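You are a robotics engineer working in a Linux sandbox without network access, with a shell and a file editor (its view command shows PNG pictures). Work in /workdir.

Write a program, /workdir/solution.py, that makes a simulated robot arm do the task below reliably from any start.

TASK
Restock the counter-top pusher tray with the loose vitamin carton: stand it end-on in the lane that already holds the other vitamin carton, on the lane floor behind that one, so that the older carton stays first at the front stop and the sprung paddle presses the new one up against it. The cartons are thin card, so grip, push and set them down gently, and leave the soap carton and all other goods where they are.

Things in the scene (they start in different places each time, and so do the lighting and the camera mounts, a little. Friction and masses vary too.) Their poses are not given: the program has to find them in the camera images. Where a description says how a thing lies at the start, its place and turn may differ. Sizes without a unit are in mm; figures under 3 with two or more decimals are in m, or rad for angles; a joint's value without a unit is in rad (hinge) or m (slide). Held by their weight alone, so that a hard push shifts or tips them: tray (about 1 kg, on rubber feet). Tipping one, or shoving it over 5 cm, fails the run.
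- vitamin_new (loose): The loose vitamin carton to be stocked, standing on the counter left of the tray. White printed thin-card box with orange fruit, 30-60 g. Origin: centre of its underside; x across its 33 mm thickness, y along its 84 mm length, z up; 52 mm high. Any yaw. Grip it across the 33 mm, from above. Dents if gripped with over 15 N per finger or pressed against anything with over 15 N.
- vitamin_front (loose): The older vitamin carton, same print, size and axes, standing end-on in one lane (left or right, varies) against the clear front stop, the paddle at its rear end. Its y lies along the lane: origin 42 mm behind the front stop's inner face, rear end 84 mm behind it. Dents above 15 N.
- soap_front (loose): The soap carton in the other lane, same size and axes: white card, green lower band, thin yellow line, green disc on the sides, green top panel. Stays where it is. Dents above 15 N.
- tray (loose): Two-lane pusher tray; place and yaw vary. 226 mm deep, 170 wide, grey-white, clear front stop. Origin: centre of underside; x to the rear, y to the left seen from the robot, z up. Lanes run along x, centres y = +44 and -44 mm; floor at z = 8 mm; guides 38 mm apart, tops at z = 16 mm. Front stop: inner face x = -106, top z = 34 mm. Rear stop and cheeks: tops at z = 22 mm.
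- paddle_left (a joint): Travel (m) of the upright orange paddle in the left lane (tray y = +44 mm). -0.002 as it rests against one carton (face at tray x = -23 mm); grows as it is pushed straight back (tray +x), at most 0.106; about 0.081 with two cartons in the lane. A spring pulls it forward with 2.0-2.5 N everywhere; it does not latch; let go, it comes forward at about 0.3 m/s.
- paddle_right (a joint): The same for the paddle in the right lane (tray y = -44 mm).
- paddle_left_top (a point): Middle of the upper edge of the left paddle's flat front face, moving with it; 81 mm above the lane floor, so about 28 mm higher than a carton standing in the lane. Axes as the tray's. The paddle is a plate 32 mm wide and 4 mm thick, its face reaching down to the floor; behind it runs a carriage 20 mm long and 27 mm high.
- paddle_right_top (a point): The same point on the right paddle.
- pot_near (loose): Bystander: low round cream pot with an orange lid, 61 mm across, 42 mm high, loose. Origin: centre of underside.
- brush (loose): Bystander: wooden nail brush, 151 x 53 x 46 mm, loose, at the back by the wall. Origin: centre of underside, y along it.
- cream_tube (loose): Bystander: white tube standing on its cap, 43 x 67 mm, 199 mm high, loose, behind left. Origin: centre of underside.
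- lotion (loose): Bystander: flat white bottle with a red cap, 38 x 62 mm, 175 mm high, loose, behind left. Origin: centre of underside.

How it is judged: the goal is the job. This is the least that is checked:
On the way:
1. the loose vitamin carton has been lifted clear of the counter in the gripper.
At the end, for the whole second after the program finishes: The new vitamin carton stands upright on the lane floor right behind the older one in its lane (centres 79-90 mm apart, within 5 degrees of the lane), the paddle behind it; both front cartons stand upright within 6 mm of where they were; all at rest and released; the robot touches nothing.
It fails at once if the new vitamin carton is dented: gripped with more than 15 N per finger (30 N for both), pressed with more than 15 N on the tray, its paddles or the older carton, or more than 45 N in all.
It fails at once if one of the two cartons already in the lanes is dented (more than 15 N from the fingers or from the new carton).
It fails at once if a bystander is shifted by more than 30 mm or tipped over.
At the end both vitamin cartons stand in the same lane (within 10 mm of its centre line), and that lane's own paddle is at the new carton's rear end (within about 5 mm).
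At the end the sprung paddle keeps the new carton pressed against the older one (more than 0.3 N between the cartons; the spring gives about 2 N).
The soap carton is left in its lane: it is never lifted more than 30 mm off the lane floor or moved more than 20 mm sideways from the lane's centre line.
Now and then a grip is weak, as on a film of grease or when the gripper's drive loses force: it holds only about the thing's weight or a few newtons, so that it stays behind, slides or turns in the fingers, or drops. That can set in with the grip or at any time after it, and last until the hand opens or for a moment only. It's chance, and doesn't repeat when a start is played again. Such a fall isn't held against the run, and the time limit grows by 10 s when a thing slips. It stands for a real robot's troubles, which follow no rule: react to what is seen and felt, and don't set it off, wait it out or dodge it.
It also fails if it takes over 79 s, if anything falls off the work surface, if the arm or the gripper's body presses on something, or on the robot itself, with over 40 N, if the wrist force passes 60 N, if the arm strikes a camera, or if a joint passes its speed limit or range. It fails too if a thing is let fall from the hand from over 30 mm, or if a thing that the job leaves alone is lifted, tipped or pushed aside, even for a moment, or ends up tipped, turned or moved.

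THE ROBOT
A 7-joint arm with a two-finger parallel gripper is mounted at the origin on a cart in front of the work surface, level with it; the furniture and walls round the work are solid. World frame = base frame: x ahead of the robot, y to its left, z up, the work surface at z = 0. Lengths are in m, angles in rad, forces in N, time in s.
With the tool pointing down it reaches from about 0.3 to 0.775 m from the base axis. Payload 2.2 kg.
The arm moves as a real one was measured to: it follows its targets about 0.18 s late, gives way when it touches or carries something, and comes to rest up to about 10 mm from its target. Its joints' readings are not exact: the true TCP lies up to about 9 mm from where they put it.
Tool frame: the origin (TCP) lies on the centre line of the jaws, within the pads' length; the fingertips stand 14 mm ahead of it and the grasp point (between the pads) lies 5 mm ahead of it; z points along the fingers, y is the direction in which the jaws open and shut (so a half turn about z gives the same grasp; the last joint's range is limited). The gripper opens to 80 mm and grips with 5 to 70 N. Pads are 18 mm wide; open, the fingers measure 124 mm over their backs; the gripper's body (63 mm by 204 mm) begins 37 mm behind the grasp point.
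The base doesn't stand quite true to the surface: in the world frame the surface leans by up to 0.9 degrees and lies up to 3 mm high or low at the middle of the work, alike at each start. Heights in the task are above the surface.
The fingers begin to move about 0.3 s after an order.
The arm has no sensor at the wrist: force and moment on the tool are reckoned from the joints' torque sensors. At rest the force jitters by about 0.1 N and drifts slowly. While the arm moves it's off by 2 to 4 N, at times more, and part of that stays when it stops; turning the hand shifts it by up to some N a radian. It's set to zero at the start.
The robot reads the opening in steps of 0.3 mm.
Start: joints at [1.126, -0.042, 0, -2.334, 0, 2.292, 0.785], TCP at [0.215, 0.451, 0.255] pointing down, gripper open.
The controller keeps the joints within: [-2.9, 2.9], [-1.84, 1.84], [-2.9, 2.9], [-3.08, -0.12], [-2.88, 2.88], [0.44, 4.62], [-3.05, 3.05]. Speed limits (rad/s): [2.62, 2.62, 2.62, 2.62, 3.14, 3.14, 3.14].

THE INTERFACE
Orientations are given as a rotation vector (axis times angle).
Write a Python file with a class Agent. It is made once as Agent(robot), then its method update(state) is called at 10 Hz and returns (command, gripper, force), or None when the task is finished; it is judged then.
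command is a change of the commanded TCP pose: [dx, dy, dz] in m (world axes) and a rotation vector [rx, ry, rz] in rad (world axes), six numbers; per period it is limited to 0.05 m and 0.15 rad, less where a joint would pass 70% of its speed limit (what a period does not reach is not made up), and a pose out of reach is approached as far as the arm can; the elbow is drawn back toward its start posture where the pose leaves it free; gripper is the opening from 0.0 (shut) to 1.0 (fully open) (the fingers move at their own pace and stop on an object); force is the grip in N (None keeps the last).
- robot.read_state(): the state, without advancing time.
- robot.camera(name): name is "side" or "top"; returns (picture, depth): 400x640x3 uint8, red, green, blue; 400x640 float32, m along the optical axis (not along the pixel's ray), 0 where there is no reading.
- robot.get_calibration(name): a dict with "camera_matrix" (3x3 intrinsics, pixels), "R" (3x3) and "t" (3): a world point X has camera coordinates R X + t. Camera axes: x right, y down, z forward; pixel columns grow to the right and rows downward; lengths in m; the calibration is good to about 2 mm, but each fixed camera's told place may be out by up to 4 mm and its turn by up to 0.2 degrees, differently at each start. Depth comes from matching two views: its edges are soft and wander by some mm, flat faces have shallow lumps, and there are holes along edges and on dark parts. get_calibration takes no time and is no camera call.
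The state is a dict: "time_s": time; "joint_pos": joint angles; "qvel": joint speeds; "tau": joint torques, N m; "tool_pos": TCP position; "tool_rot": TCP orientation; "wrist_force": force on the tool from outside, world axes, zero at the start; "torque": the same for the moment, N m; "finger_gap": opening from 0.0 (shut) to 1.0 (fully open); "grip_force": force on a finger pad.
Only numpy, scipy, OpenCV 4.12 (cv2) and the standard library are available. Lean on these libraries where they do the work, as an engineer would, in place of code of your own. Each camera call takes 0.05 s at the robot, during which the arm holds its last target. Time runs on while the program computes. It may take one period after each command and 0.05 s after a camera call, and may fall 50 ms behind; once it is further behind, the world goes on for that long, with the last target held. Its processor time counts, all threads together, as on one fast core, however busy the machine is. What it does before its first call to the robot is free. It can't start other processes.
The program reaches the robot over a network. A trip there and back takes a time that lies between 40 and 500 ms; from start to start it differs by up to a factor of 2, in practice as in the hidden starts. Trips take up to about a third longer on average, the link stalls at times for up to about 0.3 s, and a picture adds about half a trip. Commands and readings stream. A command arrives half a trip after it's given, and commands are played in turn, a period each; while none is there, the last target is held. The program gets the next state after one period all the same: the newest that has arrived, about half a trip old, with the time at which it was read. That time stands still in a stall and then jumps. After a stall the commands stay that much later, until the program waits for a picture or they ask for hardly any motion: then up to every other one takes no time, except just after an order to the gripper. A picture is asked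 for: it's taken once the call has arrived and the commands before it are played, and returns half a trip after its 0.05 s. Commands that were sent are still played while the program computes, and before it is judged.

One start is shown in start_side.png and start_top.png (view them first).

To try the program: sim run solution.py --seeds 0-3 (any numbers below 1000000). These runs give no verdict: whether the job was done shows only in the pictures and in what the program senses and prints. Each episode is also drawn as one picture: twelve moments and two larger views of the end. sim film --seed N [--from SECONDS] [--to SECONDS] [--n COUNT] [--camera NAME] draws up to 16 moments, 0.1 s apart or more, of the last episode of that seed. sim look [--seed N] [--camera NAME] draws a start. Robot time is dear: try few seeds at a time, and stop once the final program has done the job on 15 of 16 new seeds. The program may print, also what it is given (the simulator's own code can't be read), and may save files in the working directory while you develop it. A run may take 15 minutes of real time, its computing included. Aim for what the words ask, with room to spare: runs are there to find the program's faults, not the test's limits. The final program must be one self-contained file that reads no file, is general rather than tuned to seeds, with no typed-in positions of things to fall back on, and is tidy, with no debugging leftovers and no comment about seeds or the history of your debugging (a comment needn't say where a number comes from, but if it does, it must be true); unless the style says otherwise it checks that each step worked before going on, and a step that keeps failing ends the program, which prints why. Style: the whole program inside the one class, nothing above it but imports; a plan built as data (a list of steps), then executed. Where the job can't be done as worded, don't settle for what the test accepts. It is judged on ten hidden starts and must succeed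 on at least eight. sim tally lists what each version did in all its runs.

View /workdir/start_side.png

View /workdir/start_top.png

```bash
cd /workdir; ls -la; sim --help; sim run --help; sim look --help; sim film --help; python3 -c "import matplotlib"; nproc
```

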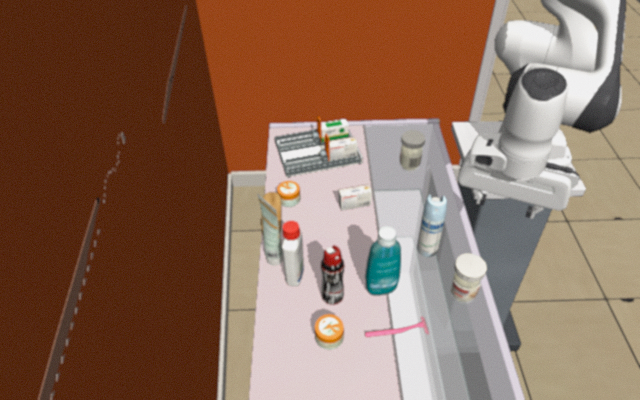

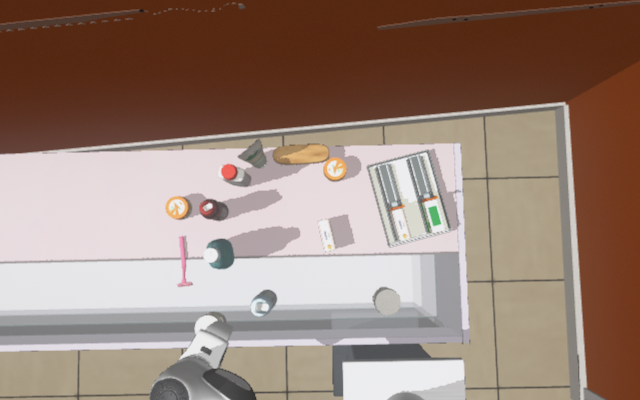

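```text
total 696
drwxr-xr-x  3 agent agent   4096 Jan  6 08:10 .
drwxr-xr-x 23 root  root    4096 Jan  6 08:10 ..
drwxr-xr-x  2 agent agent   4096 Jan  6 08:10 pics
-rw-r--r--  1 agent agent 437443 Jan  1  1970 start_side.png
-rw-r--r--  1 agent agent 258666 Jan  1  1970 start_top.png
usage: sim [-h] {run,look,film,tally} ...

positional arguments:
  {run,look,film,tally}

options:
  -h, --help            show this help message and exit
usage: sim run [-h] [--seeds SEEDS] [--film] program

positional arguments:
  program

options:
  -h, --help     show this help message and exit
  --seeds SEEDS
  --film
usage: sim look [-h] [--seed SEED] [--camera CAMERA]

options:
  -h, --help       show this help message and exit
  --seed SEED
  --camera CAMERA
usage: sim film [-h] [--seed SEED] [--from START] [--to STOP] [--n N]
                [--camera CAMERA]

options:
  -h, --help       show this help message and exit
  --seed SEED
  --from START
  --to STOP
  --n N
  --camera CAMERA
4
Traceback (most recent call last):
  File "<string>", line 1, in <module>
    import matplotlib
ModuleNotFoundError: No module named 'matplotlib'
```

```bash
cd /workdir; mkdir -p d; cat > cap.py <<'E'
import numpy as np, pickle, time, os
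class Agent:
    def __init__(s, robot):
        s.r=robot
    def update(s, st):
        out={'st':st}
        for n in ('top','side'):
            out[n]=[s.r.camera(n) for _ in range(3)]
            out[n+'_cal']=s.r.get_calibration(n)
            print(n,out[n+'_cal'], s.r.read_state()['time_s'])
        print(st)
        k=len(os.listdir('d'))
        pickle.dump(out,open('d/c%d_%d.pkl'%(k,os.getpid()),'wb'))
        return None
E
time sim run cap.py --seeds 0-5; ls d pics; sim tally
```

```text
seed 0: ran (3.41 s)
  peaks (forces smoothed over 0.04 s; joint_speed as a share of its limit): {'wrist_N': 0.04, 'joint_speed': 0.0}
  printed:
    top {'camera_matrix': array([[516.82247263,   0.        , 317.88925514],
           [  0.        , 516.82247263, 194.03787075],
           [  0.        ,   0.        ,   1.        ]]), 'R': array([[ 0.0040936 , -0.99992413, -0.011618  ],
           [-0.99540816, -0.00296347, -0.09567559],
           [ 0.0956339 ,  0.01195631, -0.99534477]]), 't': array([0.22258872, 0.60645118, 1.33232903])} 0.95
    side {'camera_matrix': array([[518.19591276,   0.        , 317.94166979],
           [  0.        , 518.19591276, 196.0313034 ],
           [  0.        ,   0.        ,   1.        ]]), 'R': array([[-0.99975432, -0.01899934, -0.01141642],
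           [-0.00442626,  0.67580457, -0.73706757],
           [ 0.02171906, -0.73683595, -0.67572263]]), 't': array([ 0.58689487, -0.06986632,  1.51242314])} 2.0083
    {'time_s': 0.0, 'joint_pos': array([ 1.12589632e+00, -4.27055728e-02,  1.06965430e-04, -2.33352488e+00,
           -1.11714797e-07,  2.29239943e+00,  7.85406858e-01]), 'qvel': array([-5.80596255e-04, -2.31149905e-04, -3.17196012e-04,  4.17862419e-04,
            5.98852339e-04,  1.17029110e-03,  1.89149595e-05]), 'tau': array([ -0.13950817, -26.8080204 ,  -0.17556263,  20.41381866,
             0.46285722,   2.18964973,   0.18528631]), 'tool_pos': array([0.21528518, 0.45166286, 0.25558571]), 'tool_rot': array([-2.65600720e+00, -1.67629118e+00, -2.10229853e-03]), 'wrist_force': array([0., 0., 0.]), 'torque': array([-0.00383308, -0.00247938, -0.00576556]), 'grip_force': 0.0, 'finger_gap': 0.999167701863354}
seed 1: ran (3.17 s)
  peaks (forces smoothed over 0.04 s; joint_speed as a share of its limit): {'wrist_N': 0.04, 'joint_speed': 0.0}
  printed:
    top {'camera_matrix': array([[516.82247263,   0.        , 317.88925514],
           [  0.        , 516.82247263, 194.03787075],
           [  0.        ,   0.        ,   1.        ]]), 'R': array([[-0.01934829, -0.99978829, -0.00700196],
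           [-0.99729457,  0.01979583, -0.07079314],
           [ 0.07091676,  0.00561329, -0.99746644]]), 't': array([0.21592128, 0.57035342, 1.34520523])} 0.8583
    side {'camera_matrix': array([[518.19591276,   0.        , 317.94166979],
           [  0.        , 518.19591276, 196.0313034 ],
           [  0.        ,   0.        ,   1.        ]]), 'R': array([[-0.99997192, -0.00261256, -0.00702433],
           [ 0.00332257,  0.68558467, -0.72798531],
           [ 0.00671768, -0.72798821, -0.68555674]]), 't': array([ 0.5811964 , -0.08113945,  1.53919598])} 1.7833
    {'time_s': 0.0, 'joint_pos': array([ 1.12590070e+00, -4.27015630e-02,  1.00863627e-04, -2.33352924e+00,
            1.12426557e-06,  2.29241101e+00,  7.85398210e-01]), 'qvel': array([-4.93301379e-04, -9.45217405e-06,  8.21735195e-04,  9.34294627e-04,
            6.73786849e-04,  7.17162541e-04,  1.89941534e-04]), 'tau': array([ -0.13850892, -26.80058504,  -0.17198818,  20.42266962,
             0.46948054,   2.19250542,   0.1851699 ]), 'tool_pos': array([0.21528598, 0.45166286, 0.25558285]), 'tool_rot': array([-2.65599979e+00, -1.67629785e+00, -2.10556694e-03]), 'wrist_force': array([0., 0., 0.]), 'torque': array([ 0.00568952, -0.01301735,  0.00385132]), 'grip_force': 0.0, 'finger_gap': 0.999167701863354}
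seed 2: ran (2.92 s)
  peaks (forces smoothed over 0.04 s; joint_speed as a share of its limit): {'wrist_N': 0.04, 'joint_speed': 0.0}
  printed:
    top {'camera_matrix': array([[516.82247263,   0.        , 317.88925514],
           [  0.        , 516.82247263, 194.03787075],
           [  0.        ,   0.        ,   1.        ]]), 'R': array([[-0.02903203, -0.99940627, -0.01855388],
           [-0.99537328,  0.03060574, -0.09107866],
           [ 0.09159243,  0.01582384, -0.99567085]]), 't': array([0.22957428, 0.58258276, 1.35878483])} 0.7333
    side {'camera_matrix': array([[518.19591276,   0.        , 317.94166979],
           [  0.        , 518.19591276, 196.0313034 ],
           [  0.        ,   0.        ,   1.        ]]), 'R': array([[-0.9997358 , -0.01352369, -0.01858586],
           [ 0.00410283,  0.69061797, -0.72320812],
           [ 0.02261617, -0.7230933 , -0.69038003]]), 't': array([ 0.60981863, -0.09188722,  1.52088801])} 1.55
    {'time_s': 0.0, 'joint_pos': array([ 1.12590659e+00, -4.27014132e-02,  1.03677670e-04, -2.33352529e+00,
           -3.63600163e-06,  2.29241452e+00,  7.85401126e-01]), 'qvel': array([ 3.88496297e-04,  2.28728793e-04,  5.34947211e-04, -1.73422755e-05,
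            6.00093707e-04,  4.12564511e-04,  5.41088697e-06]), 'tau': array([ -0.13964231, -26.80740985,  -0.18310091,  20.41373756,
             0.46489421,   2.19015435,   0.1772438 ]), 'tool_pos': array([0.21528345, 0.45166658, 0.25558478]), 'tool_rot': array([-2.65599164e+00, -1.67630928e+00, -2.11836126e-03]), 'wrist_force': array([0., 0., 0.]), 'torque': array([ 0.00143289,  0.00747546, -0.00407141]), 'grip_force': 0.0, 'finger_gap': 0.999167701863354}
seed 3: ran (2.83 s)
  peaks (forces smoothed over 0.04 s; joint_speed as a share of its limit): {'wrist_N': 0.04, 'joint_speed': 0.0}
  printed:
    top {'camera_matrix': array([[516.82247263,   0.        , 317.88925514],
           [  0.        , 516.82247263, 194.03787075],
           [  0.        ,   0.        ,   1.        ]]), 'R': array([[-0.01256144, -0.9997555 , -0.01819777],
           [-0.99682452,  0.01395163, -0.07839783],
           [ 0.07863255,  0.01715519, -0.99675605]]), 't': array([0.22114964, 0.58361381, 1.36019503])} 0.6917
    side {'camera_matrix': array([[518.19591276,   0.        , 317.94166979],
           [  0.        , 518.19591276, 196.0313034 ],
           [  0.        ,   0.        ,   1.        ]]), 'R': array([[-0.99795416, -0.06117983,  0.01856153],
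           [-0.05583919,  0.69267252, -0.71908745],
           [ 0.03113659, -0.71865277, -0.69467165]]), 't': array([ 0.60518361, -0.06551896,  1.51080148])} 1.4667
    {'time_s': 0.0, 'joint_pos': array([ 1.12590234e+00, -4.27022005e-02,  9.93076041e-05, -2.33352579e+00,
            7.01301179e-06,  2.29240870e+00,  7.85402506e-01]), 'qvel': array([ 7.68899149e-05,  3.46546519e-04,  5.93914570e-05,  1.21649475e-04,
            3.10876992e-04, -9.91904785e-05, -7.24376629e-05]), 'tau': array([ -0.13209348, -26.8042347 ,  -0.179219  ,  20.4069472 ,
             0.4647009 ,   2.19447002,   0.18672169]), 'tool_pos': array([0.21528583, 0.45166397, 0.25558445]), 'tool_rot': array([-2.65600255e+00, -1.67628457e+00, -2.10416377e-03]), 'wrist_force': array([0., 0., 0.]), 'torque': array([-0.00378662, -0.00526409, -0.0080497 ]), 'grip_force': 0.0, 'finger_gap': 0.999167701863354}
seed 4: ran (3.33 s)
  peaks (forces smoothed over 0.04 s; joint_speed as a share of its limit): {'wrist_N': 0.04, 'joint_speed': 0.0}
  printed:
    top {'camera_matrix': array([[516.82247263,   0.        , 317.88925514],
           [  0.        , 516.82247263, 194.03787075],
           [  0.        ,   0.        ,   1.        ]]), 'R': array([[-0.03154555, -0.9994726 , -0.00770654],
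           [-0.99472504,  0.03214679, -0.09740986],
           [ 0.09760623,  0.00459304, -0.99521451]]), 't': array([0.22122802, 0.60509253, 1.32684129])} 0.9333
    side {'camera_matrix': array([[518.19591276,   0.        , 317.94166979],
           [  0.        , 518.19591276, 196.0313034 ],
           [  0.        ,   0.        ,   1.        ]]), 'R': array([[-0.99805259, -0.05945324,  0.01887683],
           [-0.05414103,  0.67534515, -0.73551185],
           [ 0.03098018, -0.73510152, -0.67724884]]), 't': array([ 0.61036915, -0.030254  ,  1.52753676])} 1.9417
    {'time_s': 0.0, 'joint_pos': array([ 1.12590173e+00, -4.27013788e-02,  1.02442148e-04, -2.33352228e+00,
            2.03696000e-06,  2.29240840e+00,  7.85393011e-01]), 'qvel': array([-1.56231958e-04, -2.49010880e-04, -9.68616660e-05,  5.58651935e-04,
            5.39830449e-04,  1.44452320e-04, -7.39854595e-05]), 'tau': array([ -0.136974  , -26.81342732,  -0.18193612,  20.41510111,
             0.46131847,   2.19994285,   0.17544259]), 'tool_pos': array([0.21528568, 0.45166545, 0.25558553]), 'tool_rot': array([-2.65599142e+00, -1.67630595e+00, -2.11058682e-03]), 'wrist_force': array([0., 0., 0.]), 'torque': array([ 0.01495166, -0.01073891,  0.01605637]), 'grip_force': 0.0, 'finger_gap': 0.999167701863354}
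seed 5: ran (3.6 s)
  peaks (forces smoothed over 0.04 s; joint_speed as a share of its limit): {'wrist_N': 0.04, 'joint_speed': 0.0}
  printed:
    top {'camera_matrix': array([[516.82247263,   0.        , 317.88925514],
           [  0.        , 516.82247263, 194.03787075],
           [  0.        ,   0.        ,   1.        ]]), 'R': array([[-0.01847738, -0.99976217, -0.01158376],
           [-0.9944994 ,  0.01957234, -0.1028974 ],
           [ 0.10309965,  0.00961877, -0.99462452]]), 't': array([0.22038052, 0.59196891, 1.3543683 ])} 1.025
    side {'camera_matrix': array([[518.19591276,   0.        , 317.94166979],
           [  0.        , 518.19591276, 196.0313034 ],
           [  0.        ,   0.        ,   1.        ]]), 'R': array([[-0.99977972,  0.01344793, -0.0161144 ],
           [ 0.02093416,  0.69417949, -0.71949746],
           [ 0.00151054, -0.71967631, -0.69430809]]), 't': array([ 0.58320898, -0.114315  ,  1.52340646])} 2.1917
    {'time_s': 0.0, 'joint_pos': array([ 1.12590267e+00, -4.27060181e-02,  1.01304464e-04, -2.33353246e+00,
            2.86812587e-06,  2.29240291e+00,  7.85391686e-01]), 'qvel': array([-0.00027644, -0.00051308,  0.00035873,  0.00040856,  0.00057401,
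           -0.00048887, -0.0004201 ]), 'tau': array([ -0.13387273, -26.81523324,  -0.17512149,  20.40352474,
             0.45997674,   2.18830779,   0.18832057]), 'tool_pos': array([0.21528362, 0.4516611 , 0.25558297]), 'tool_rot': array([-2.65599544e+00, -1.67630957e+00, -2.09536797e-03]), 'wrist_force': array([0., 0., 0.]), 'torque': array([-0.00126359,  0.00338222,  0.00542174]), 'grip_force': 0.0, 'finger_gap': 0.999167701863354}
6 run
d:
c0_868.pkl
c1_867.pkl
c2_866.pkl
c3_864.pkl
c4_901.pkl
c5_904.pkl

pics:
version 1, cap.py: 6 runs, on seeds 0-5; peak wrist force 0 N, highest fall 0 mm, largest shift of a thing to be left alone 0 mm
The program as it stands hasn't run.

real	0m22.897s
user	0m0.031s
sys	0m0.009s
```

```bash
cd /workdir; cat > v.py <<'E'
import numpy as np,cv2,pickle,glob
def cloud(d,c):
    K,R,t=c['camera_matrix'],c['R'],c['t']
    v,u=np.mgrid[:400,:640]
    P=np.stack([(u-K[0,2])/K[0,0]*d,(v-K[1,2])/K[1,1]*d,d],-1)
    return (P-t)@R
def proj(X,c):
    p=(np.asarray(X)@c['R'].T+c['t'])@c['camera_matrix'].T
    return p[...,:2]/p[...,2:]
if __name__=='__main__':
  rows=[];rows2=[]
  for f in sorted(glob.glob('d/c*.pkl')):
    o=pickle.load(open(f,'rb'))
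    for n,rr in(('top',rows),('side',rows2)):
        c=o[n+'_cal'];im,d=o[n][0]
        u,v=proj([.54,.06,0.02],c).astype(int)
        if f[3]=='0':print(n,-c['R'].T@c['t'])
        sl=(slice(v-70,v+70),slice(u-100,u+100)) if n=='top' else (slice(v-55,v+55),slice(u-80,u+80))
        z=cloud(d,c)[...,2]
        h=cv2.applyColorMap(np.clip((z+.01)/.11*255,0,255).astype('u1'),cv2.COLORMAP_TURBO);h[d==0]=0
        k=4 if n=='top' else 5
        rr.append(np.hstack([cv2.resize(im[sl][...,::-1],None,fx=k,fy=k,interpolation=cv2.INTER_CUBIC),cv2.resize(h[sl],None,fx=k,fy=k,interpolation=0)]))
  cv2.imwrite('a.png',np.vstack(rows[:3]));cv2.imwrite('b.png',np.vstack(rows2[:3]));cv2.imwrite('c.png',np.vstack(rows[3:]))
E
python3 v.py
```

View /workdir/a.png

View /workdir/b.png

View /workdir/c.png

```text
top [0.4775829  0.18961879 1.40556111]
side [0.55324576 1.16814989 0.99116396]
```

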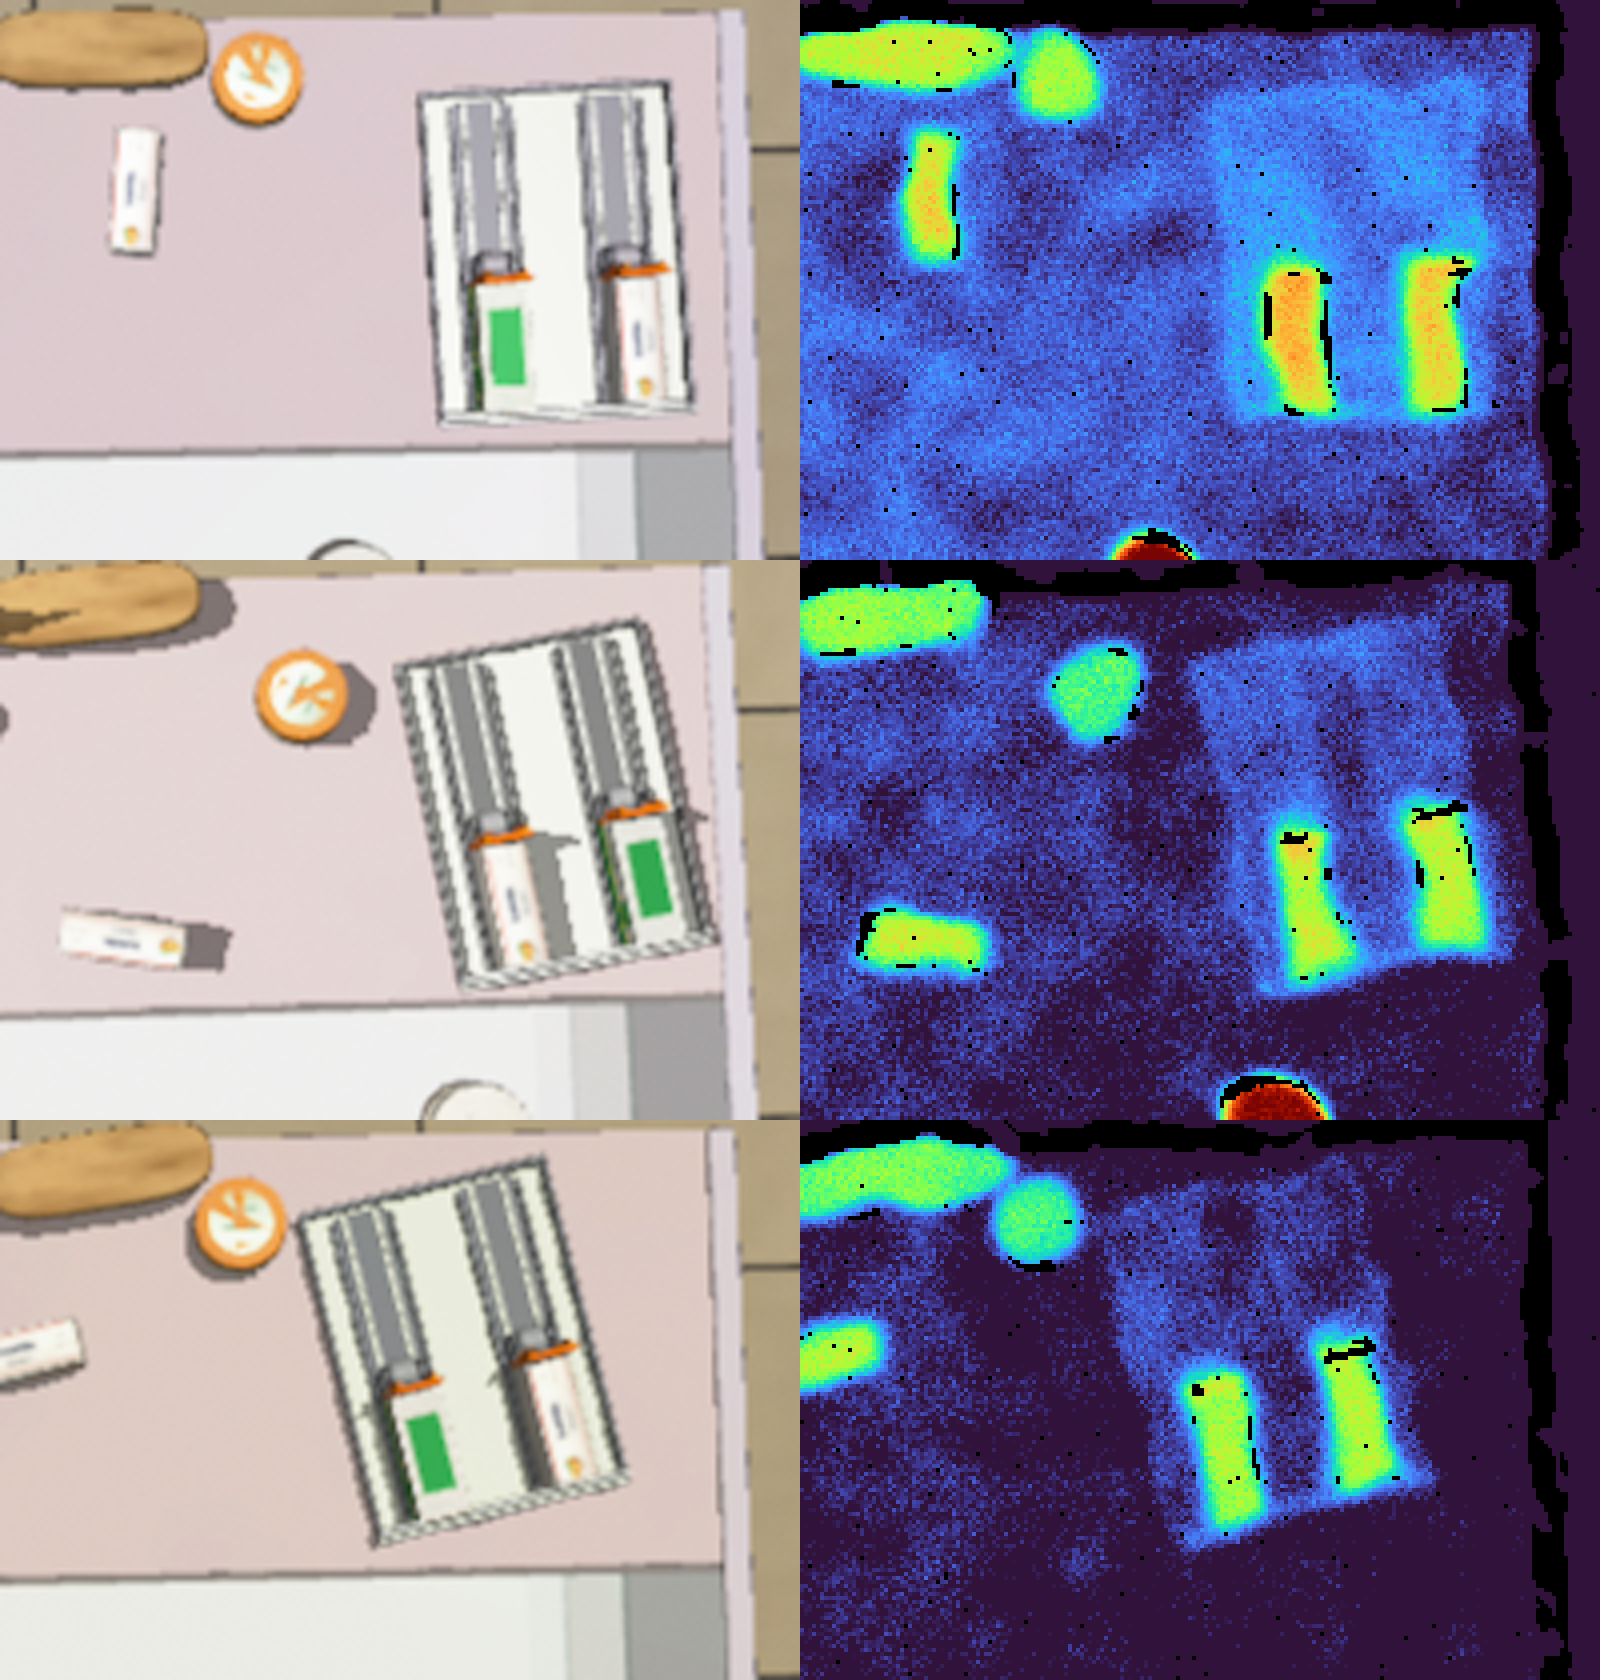

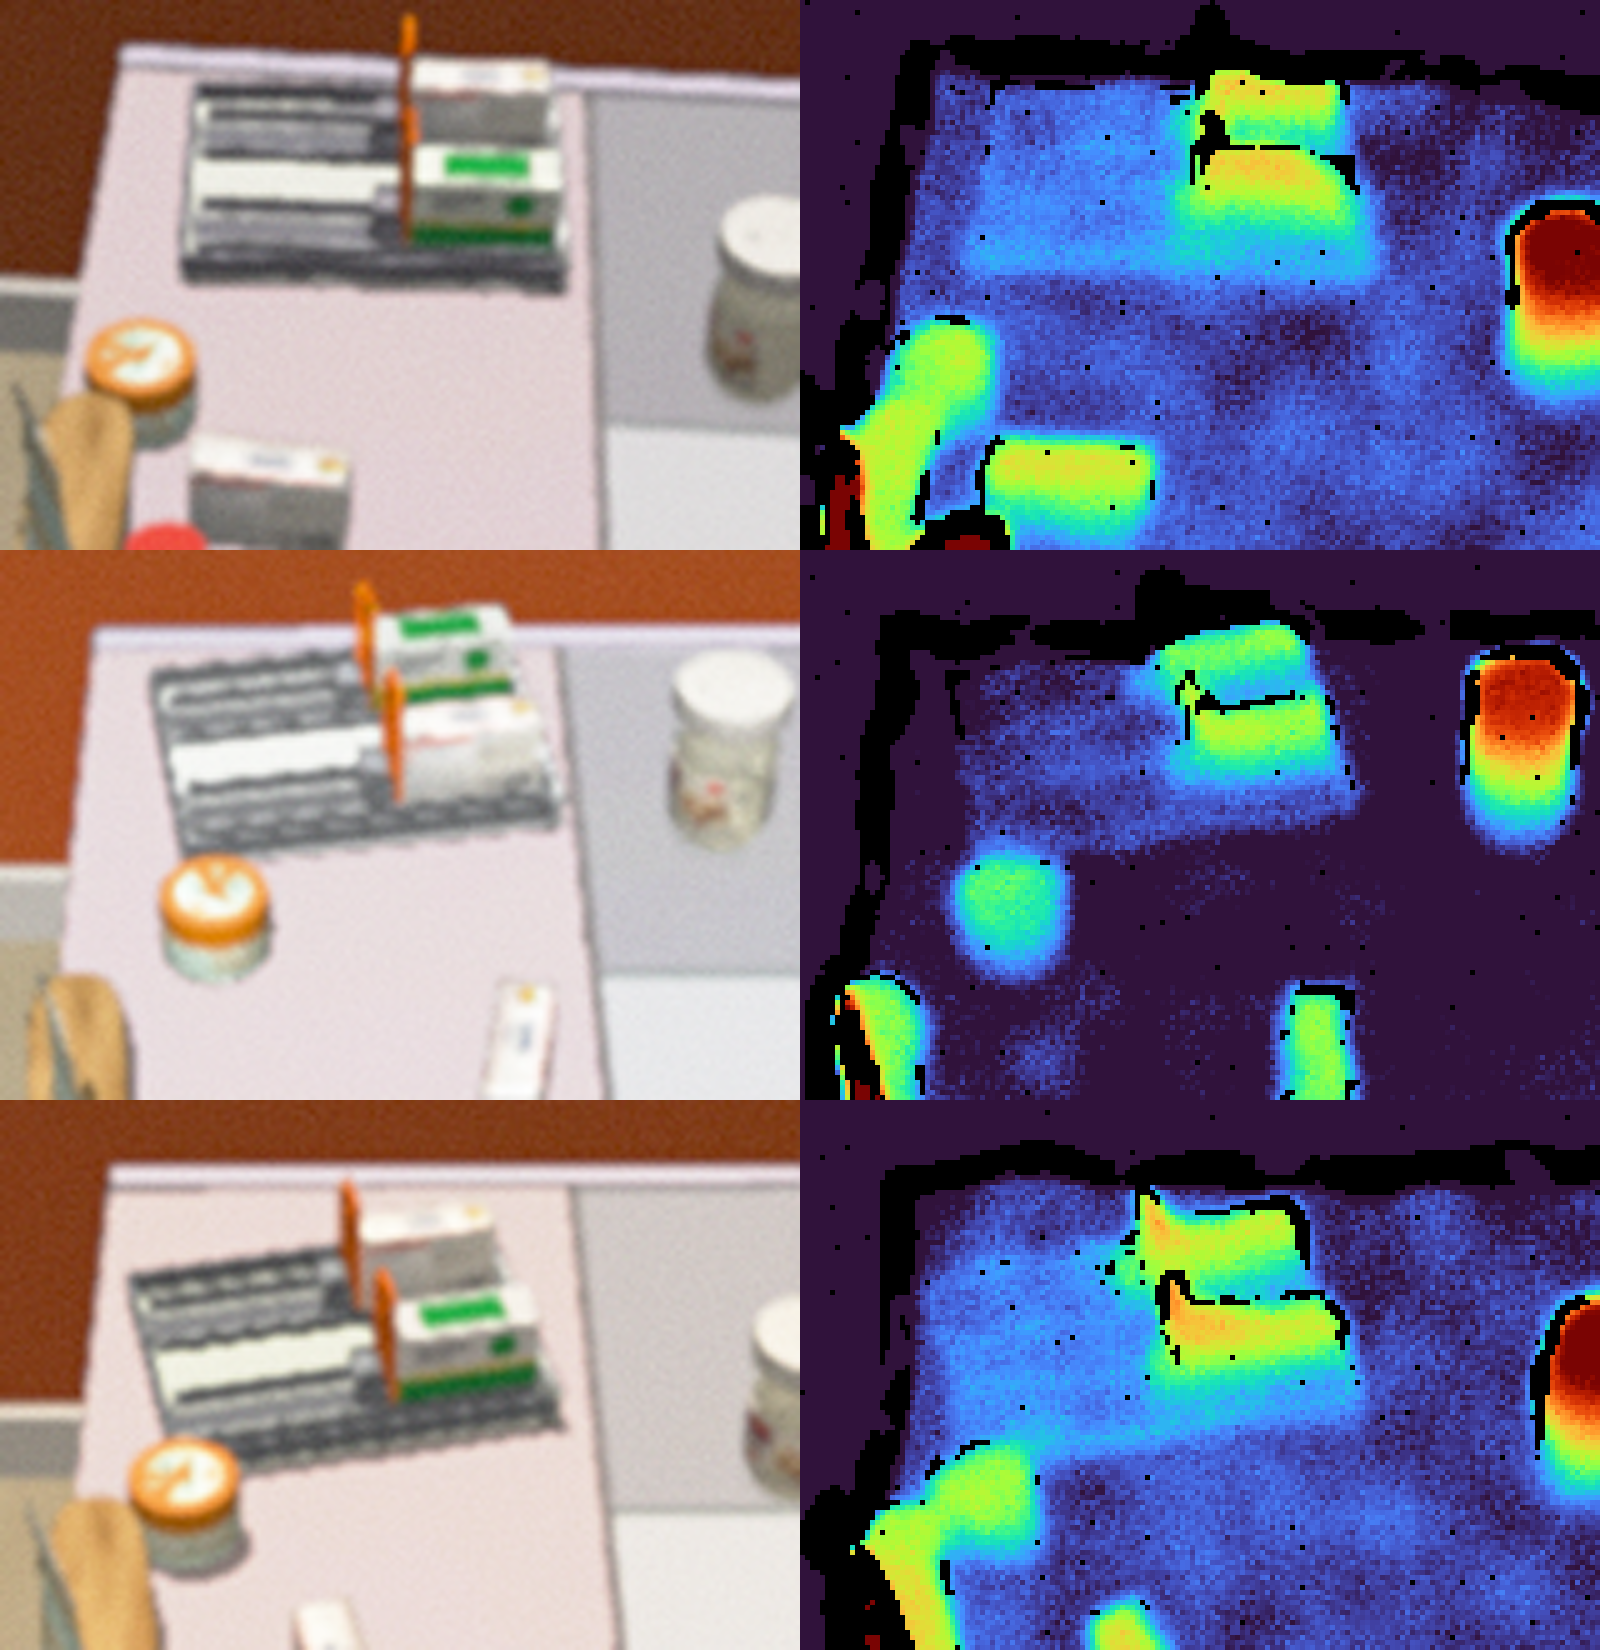

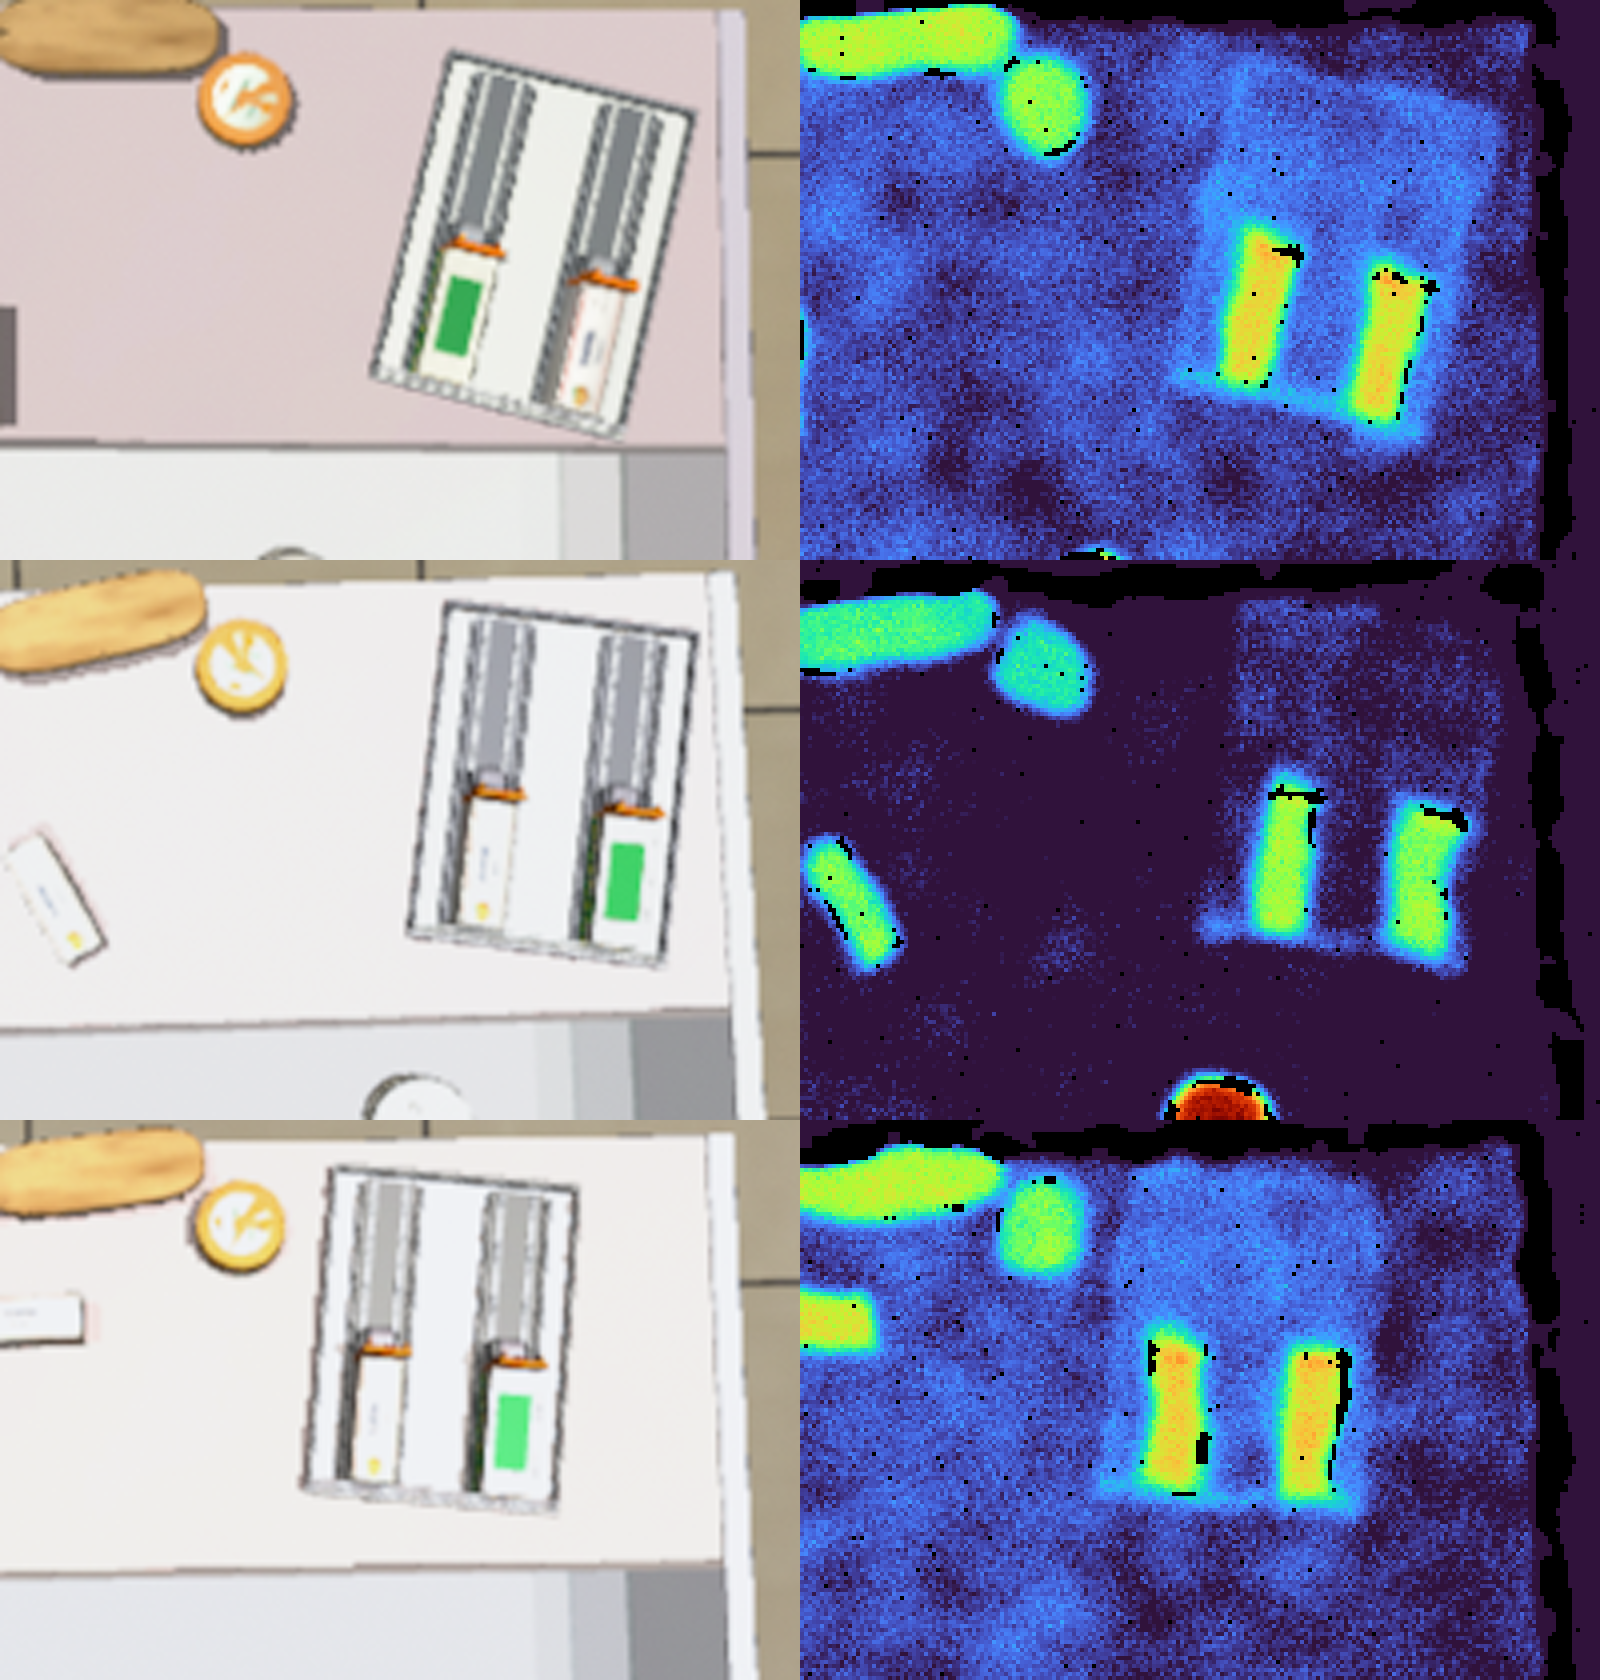

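```bash
cd /workdir; cat > v2.py <<'E'
from v import *
from scipy import ndimage as ni
def plane(P,d):
    m=(d>0)&(P[...,0]>.43)&(P[...,0]<.66)&(P[...,1]>-.14)&(P[...,1]<.6)&(abs(P[...,2])<.03)
    Q=P[m];A=np.c_[Q[:,:2]-[.55,.1],np.ones(len(Q))];k=np.ones(len(Q),bool)
    for t in (.008,.005,.004,.004):
        p=np.linalg.lstsq(A[k],Q[k,2],rcond=None)[0];k=abs(A@p-Q[:,2])<t
    return p
def back(uv,z,c):
    o=-c['R'].T@c['t'];r=np.c_[uv,np.ones(len(uv))]@np.linalg.inv(c['camera_matrix']).T@c['R']
    return o+r*((z-o[2])/r[:,2])[:,None]
out=[]
for f in sorted(glob.glob('d/c*.pkl')):
    o=pickle.load(open(f,'rb'))
    for n in('side','top'):
        c=o[n+'_cal'];im,d=o[n][0];P=cloud(d,c);print(n,plane(P,d).round(4),plane(cloud(o[n][1][1],c),o[n][1][1]).round(4), np.median(abs(d-o[n][1][1])),np.std(im.astype(float)-o[n][1][0]))
    im=np.mean([x[0] for x in o['top']],0).astype('f4')
    r,g,b=im.transpose(2,0,1)
    m=(r-b>90)&(r-g>40)&(P[...,1]<.12)&(P[...,1]>-.2)&(P[...,0]>.42)&(P[...,0]<.58)
    l,k=ni.label(m);cs=[back(np.argwhere(l==i)[:,::-1],.08,c).mean(0) for i in range(1,k+1) if 8<(l==i).sum()<70]
    cs.sort(key=lambda p:p[1]);print(np.round(cs,4));a,bb=cs[0],cs[-1]
    ey=(bb-a)/np.linalg.norm(bb-a);ex=np.array([ey[1],-ey[0],0]);O=(a+bb)/2+.021*ex;O[2]=0
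    X,Y=np.meshgrid(np.arange(.13,-.13,-.0004),np.arange(.1,-.1,-.0004),indexing='ij')
    uv=proj(O+X[...,None]*ex+Y[...,None]*ey+[0,0,.008],c).astype('f4')
    w=cv2.remap(im,uv[...,0],uv[...,1],cv2.INTER_CUBIC).clip(0,255).astype('u1')[...,::-1].copy()
    for y in(85,63,44,25,-25,-44,-63,-85):cv2.line(w,(int((100-y)/.4),0),(int((100-y)/.4),30),(255,0,0))
    for x in(113,-23,-106,-113):cv2.line(w,(0,int((130-x)/.4)),(30,int((130-x)/.4)),(255,0,0))
    out.append(w)
cv2.imwrite('a.png',np.vstack([np.hstack(out[:3]),np.hstack(out[3:6])]))
E
python3 v2.py
```

View /workdir/a.png

```text
side [0.0021 0.0054 0.0014] [0.0096 0.0035 0.0019] 0.003937274 4.471562763281375
top [ 0.0041 -0.0022  0.0037] [ 0.0048 -0.0008  0.0036] 0.0048835278 0.9850194330431744
[[ 0.5446 -0.0837  0.08  ]
 [ 0.5403  0.0039  0.08  ]]
side [ 0.0132  0.0031 -0.0087] [ 0.0102  0.0053 -0.0089] 0.0040471256 4.431525441695607
top [ 0.0067  0.0021 -0.0033] [ 0.0087  0.0048 -0.0037] 0.004930377 1.0430235105753898
[[ 0.5421 -0.0101  0.08  ]]
side [0.0122 0.0055 0.0014] [0.0153 0.0036 0.0021] 0.0040014386 4.342660904883932
top [ 0.0152  0.0059 -0.0091] [ 0.0128  0.0075 -0.0096] 0.004855156 1.035390549741061
[[0.5486 0.0555 0.08  ]]
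side [ 0.0007  0.0047 -0.0089] [-0.0048  0.0023 -0.0078] 0.0039379 4.308218885172656
top [0.0134 0.0034 0.0008] [0.0105 0.0045 0.    ] 0.004733324 0.9471489268716974
[[ 0.5387 -0.0671  0.08  ]
 [ 0.5621  0.0262  0.08  ]]
side [ 0.0073  0.0081 -0.0056] [ 0.0101  0.0083 -0.0064] 0.004007101 4.668946857351763
top [ 0.0099 -0.0001 -0.0116] [ 0.0137  0.002  -0.0118] 0.0048491955 1.0521803140885642
[]
/workdir/v2.py:22: RuntimeWarning: invalid value encountered in divide
  ey=(bb-a)/np.linalg.norm(bb-a);ex=np.array([ey[1],-ey[0],0]);O=(a+bb)/2+.021*ex;O[2]=0
Traceback (most recent call last):
  File "/workdir/v2.py", line 21, in <module>
    cs.sort(key=lambda p:p[1]);print(np.round(cs,4));a,bb=cs[0],cs[-1]
                                                          ~~^^^
IndexError: list index out of range
```

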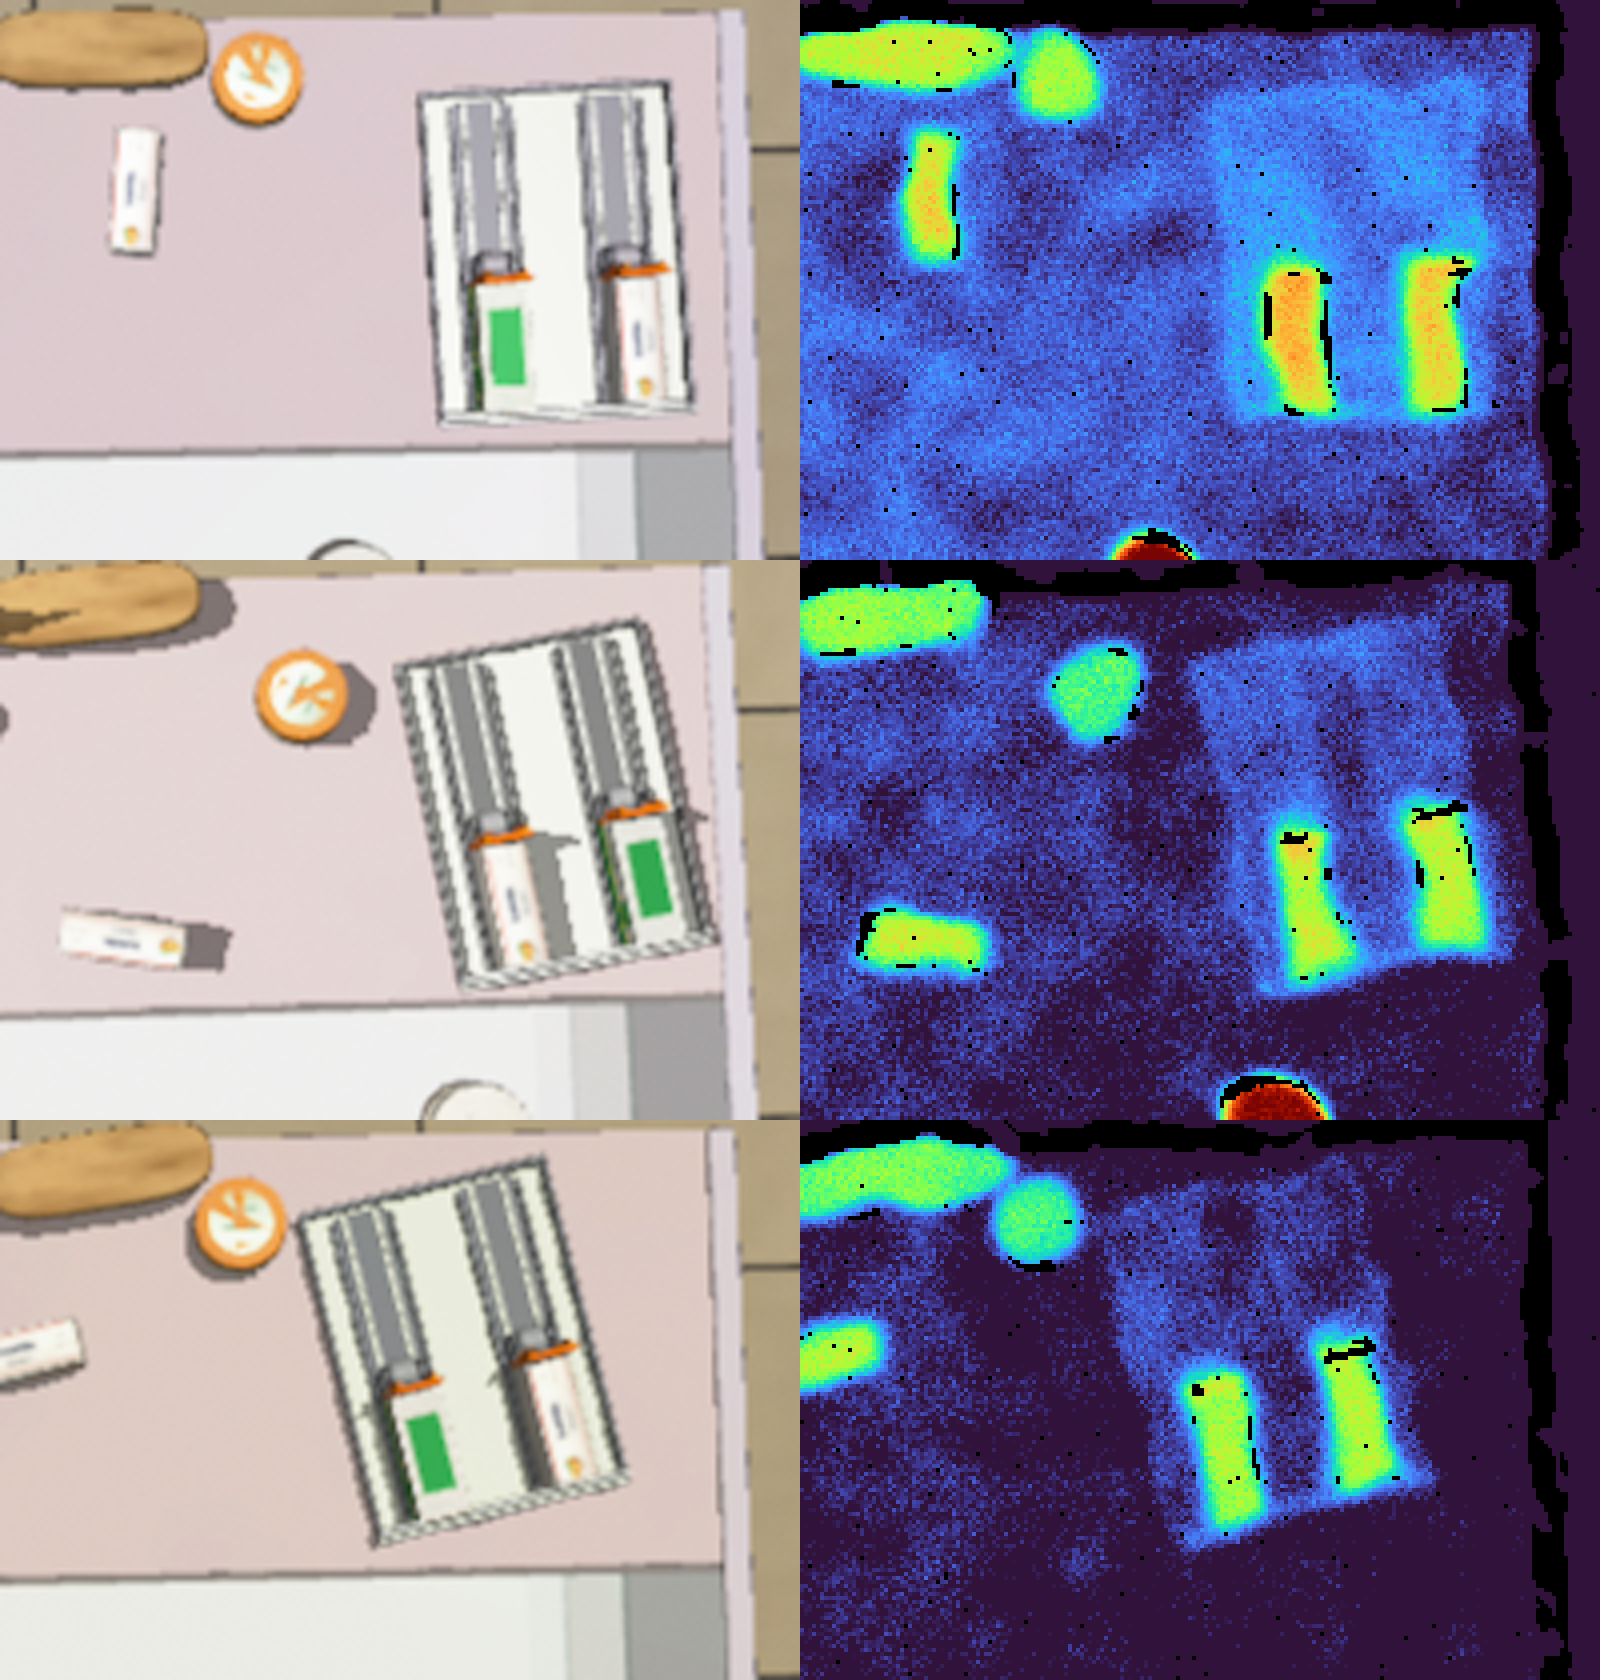

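```bash
cd /workdir; sed -i 's/^    r,g,b=im.transpose(2,0,1)/    r,g,b=im.transpose(2,0,1);P=back(np.mgrid[:400,:640][::-1].reshape(2,-1).T,.08,c).reshape(400,640,3)/; s/P\[...,1\]<.12/P[...,1]<.10/' v2.py; python3 v2.py | grep -v -e side -e top
```

View /workdir/a.png

```text
[[ 0.5446 -0.0861  0.08  ]
 [ 0.5407  0.001   0.08  ]]
[[ 0.5544 -0.0868  0.08  ]
 [ 0.5403 -0.0006  0.08  ]]
[[ 0.5671 -0.0265  0.08  ]
 [ 0.5481  0.0586  0.08  ]]
[[ 0.5391 -0.0645  0.08  ]
 [ 0.5602  0.0187  0.08  ]]
[[ 0.554  -0.0823  0.08  ]
 [ 0.5679  0.0045  0.08  ]]
[[ 0.56   -0.011   0.08  ]
 [ 0.5699  0.0749  0.08  ]]
```

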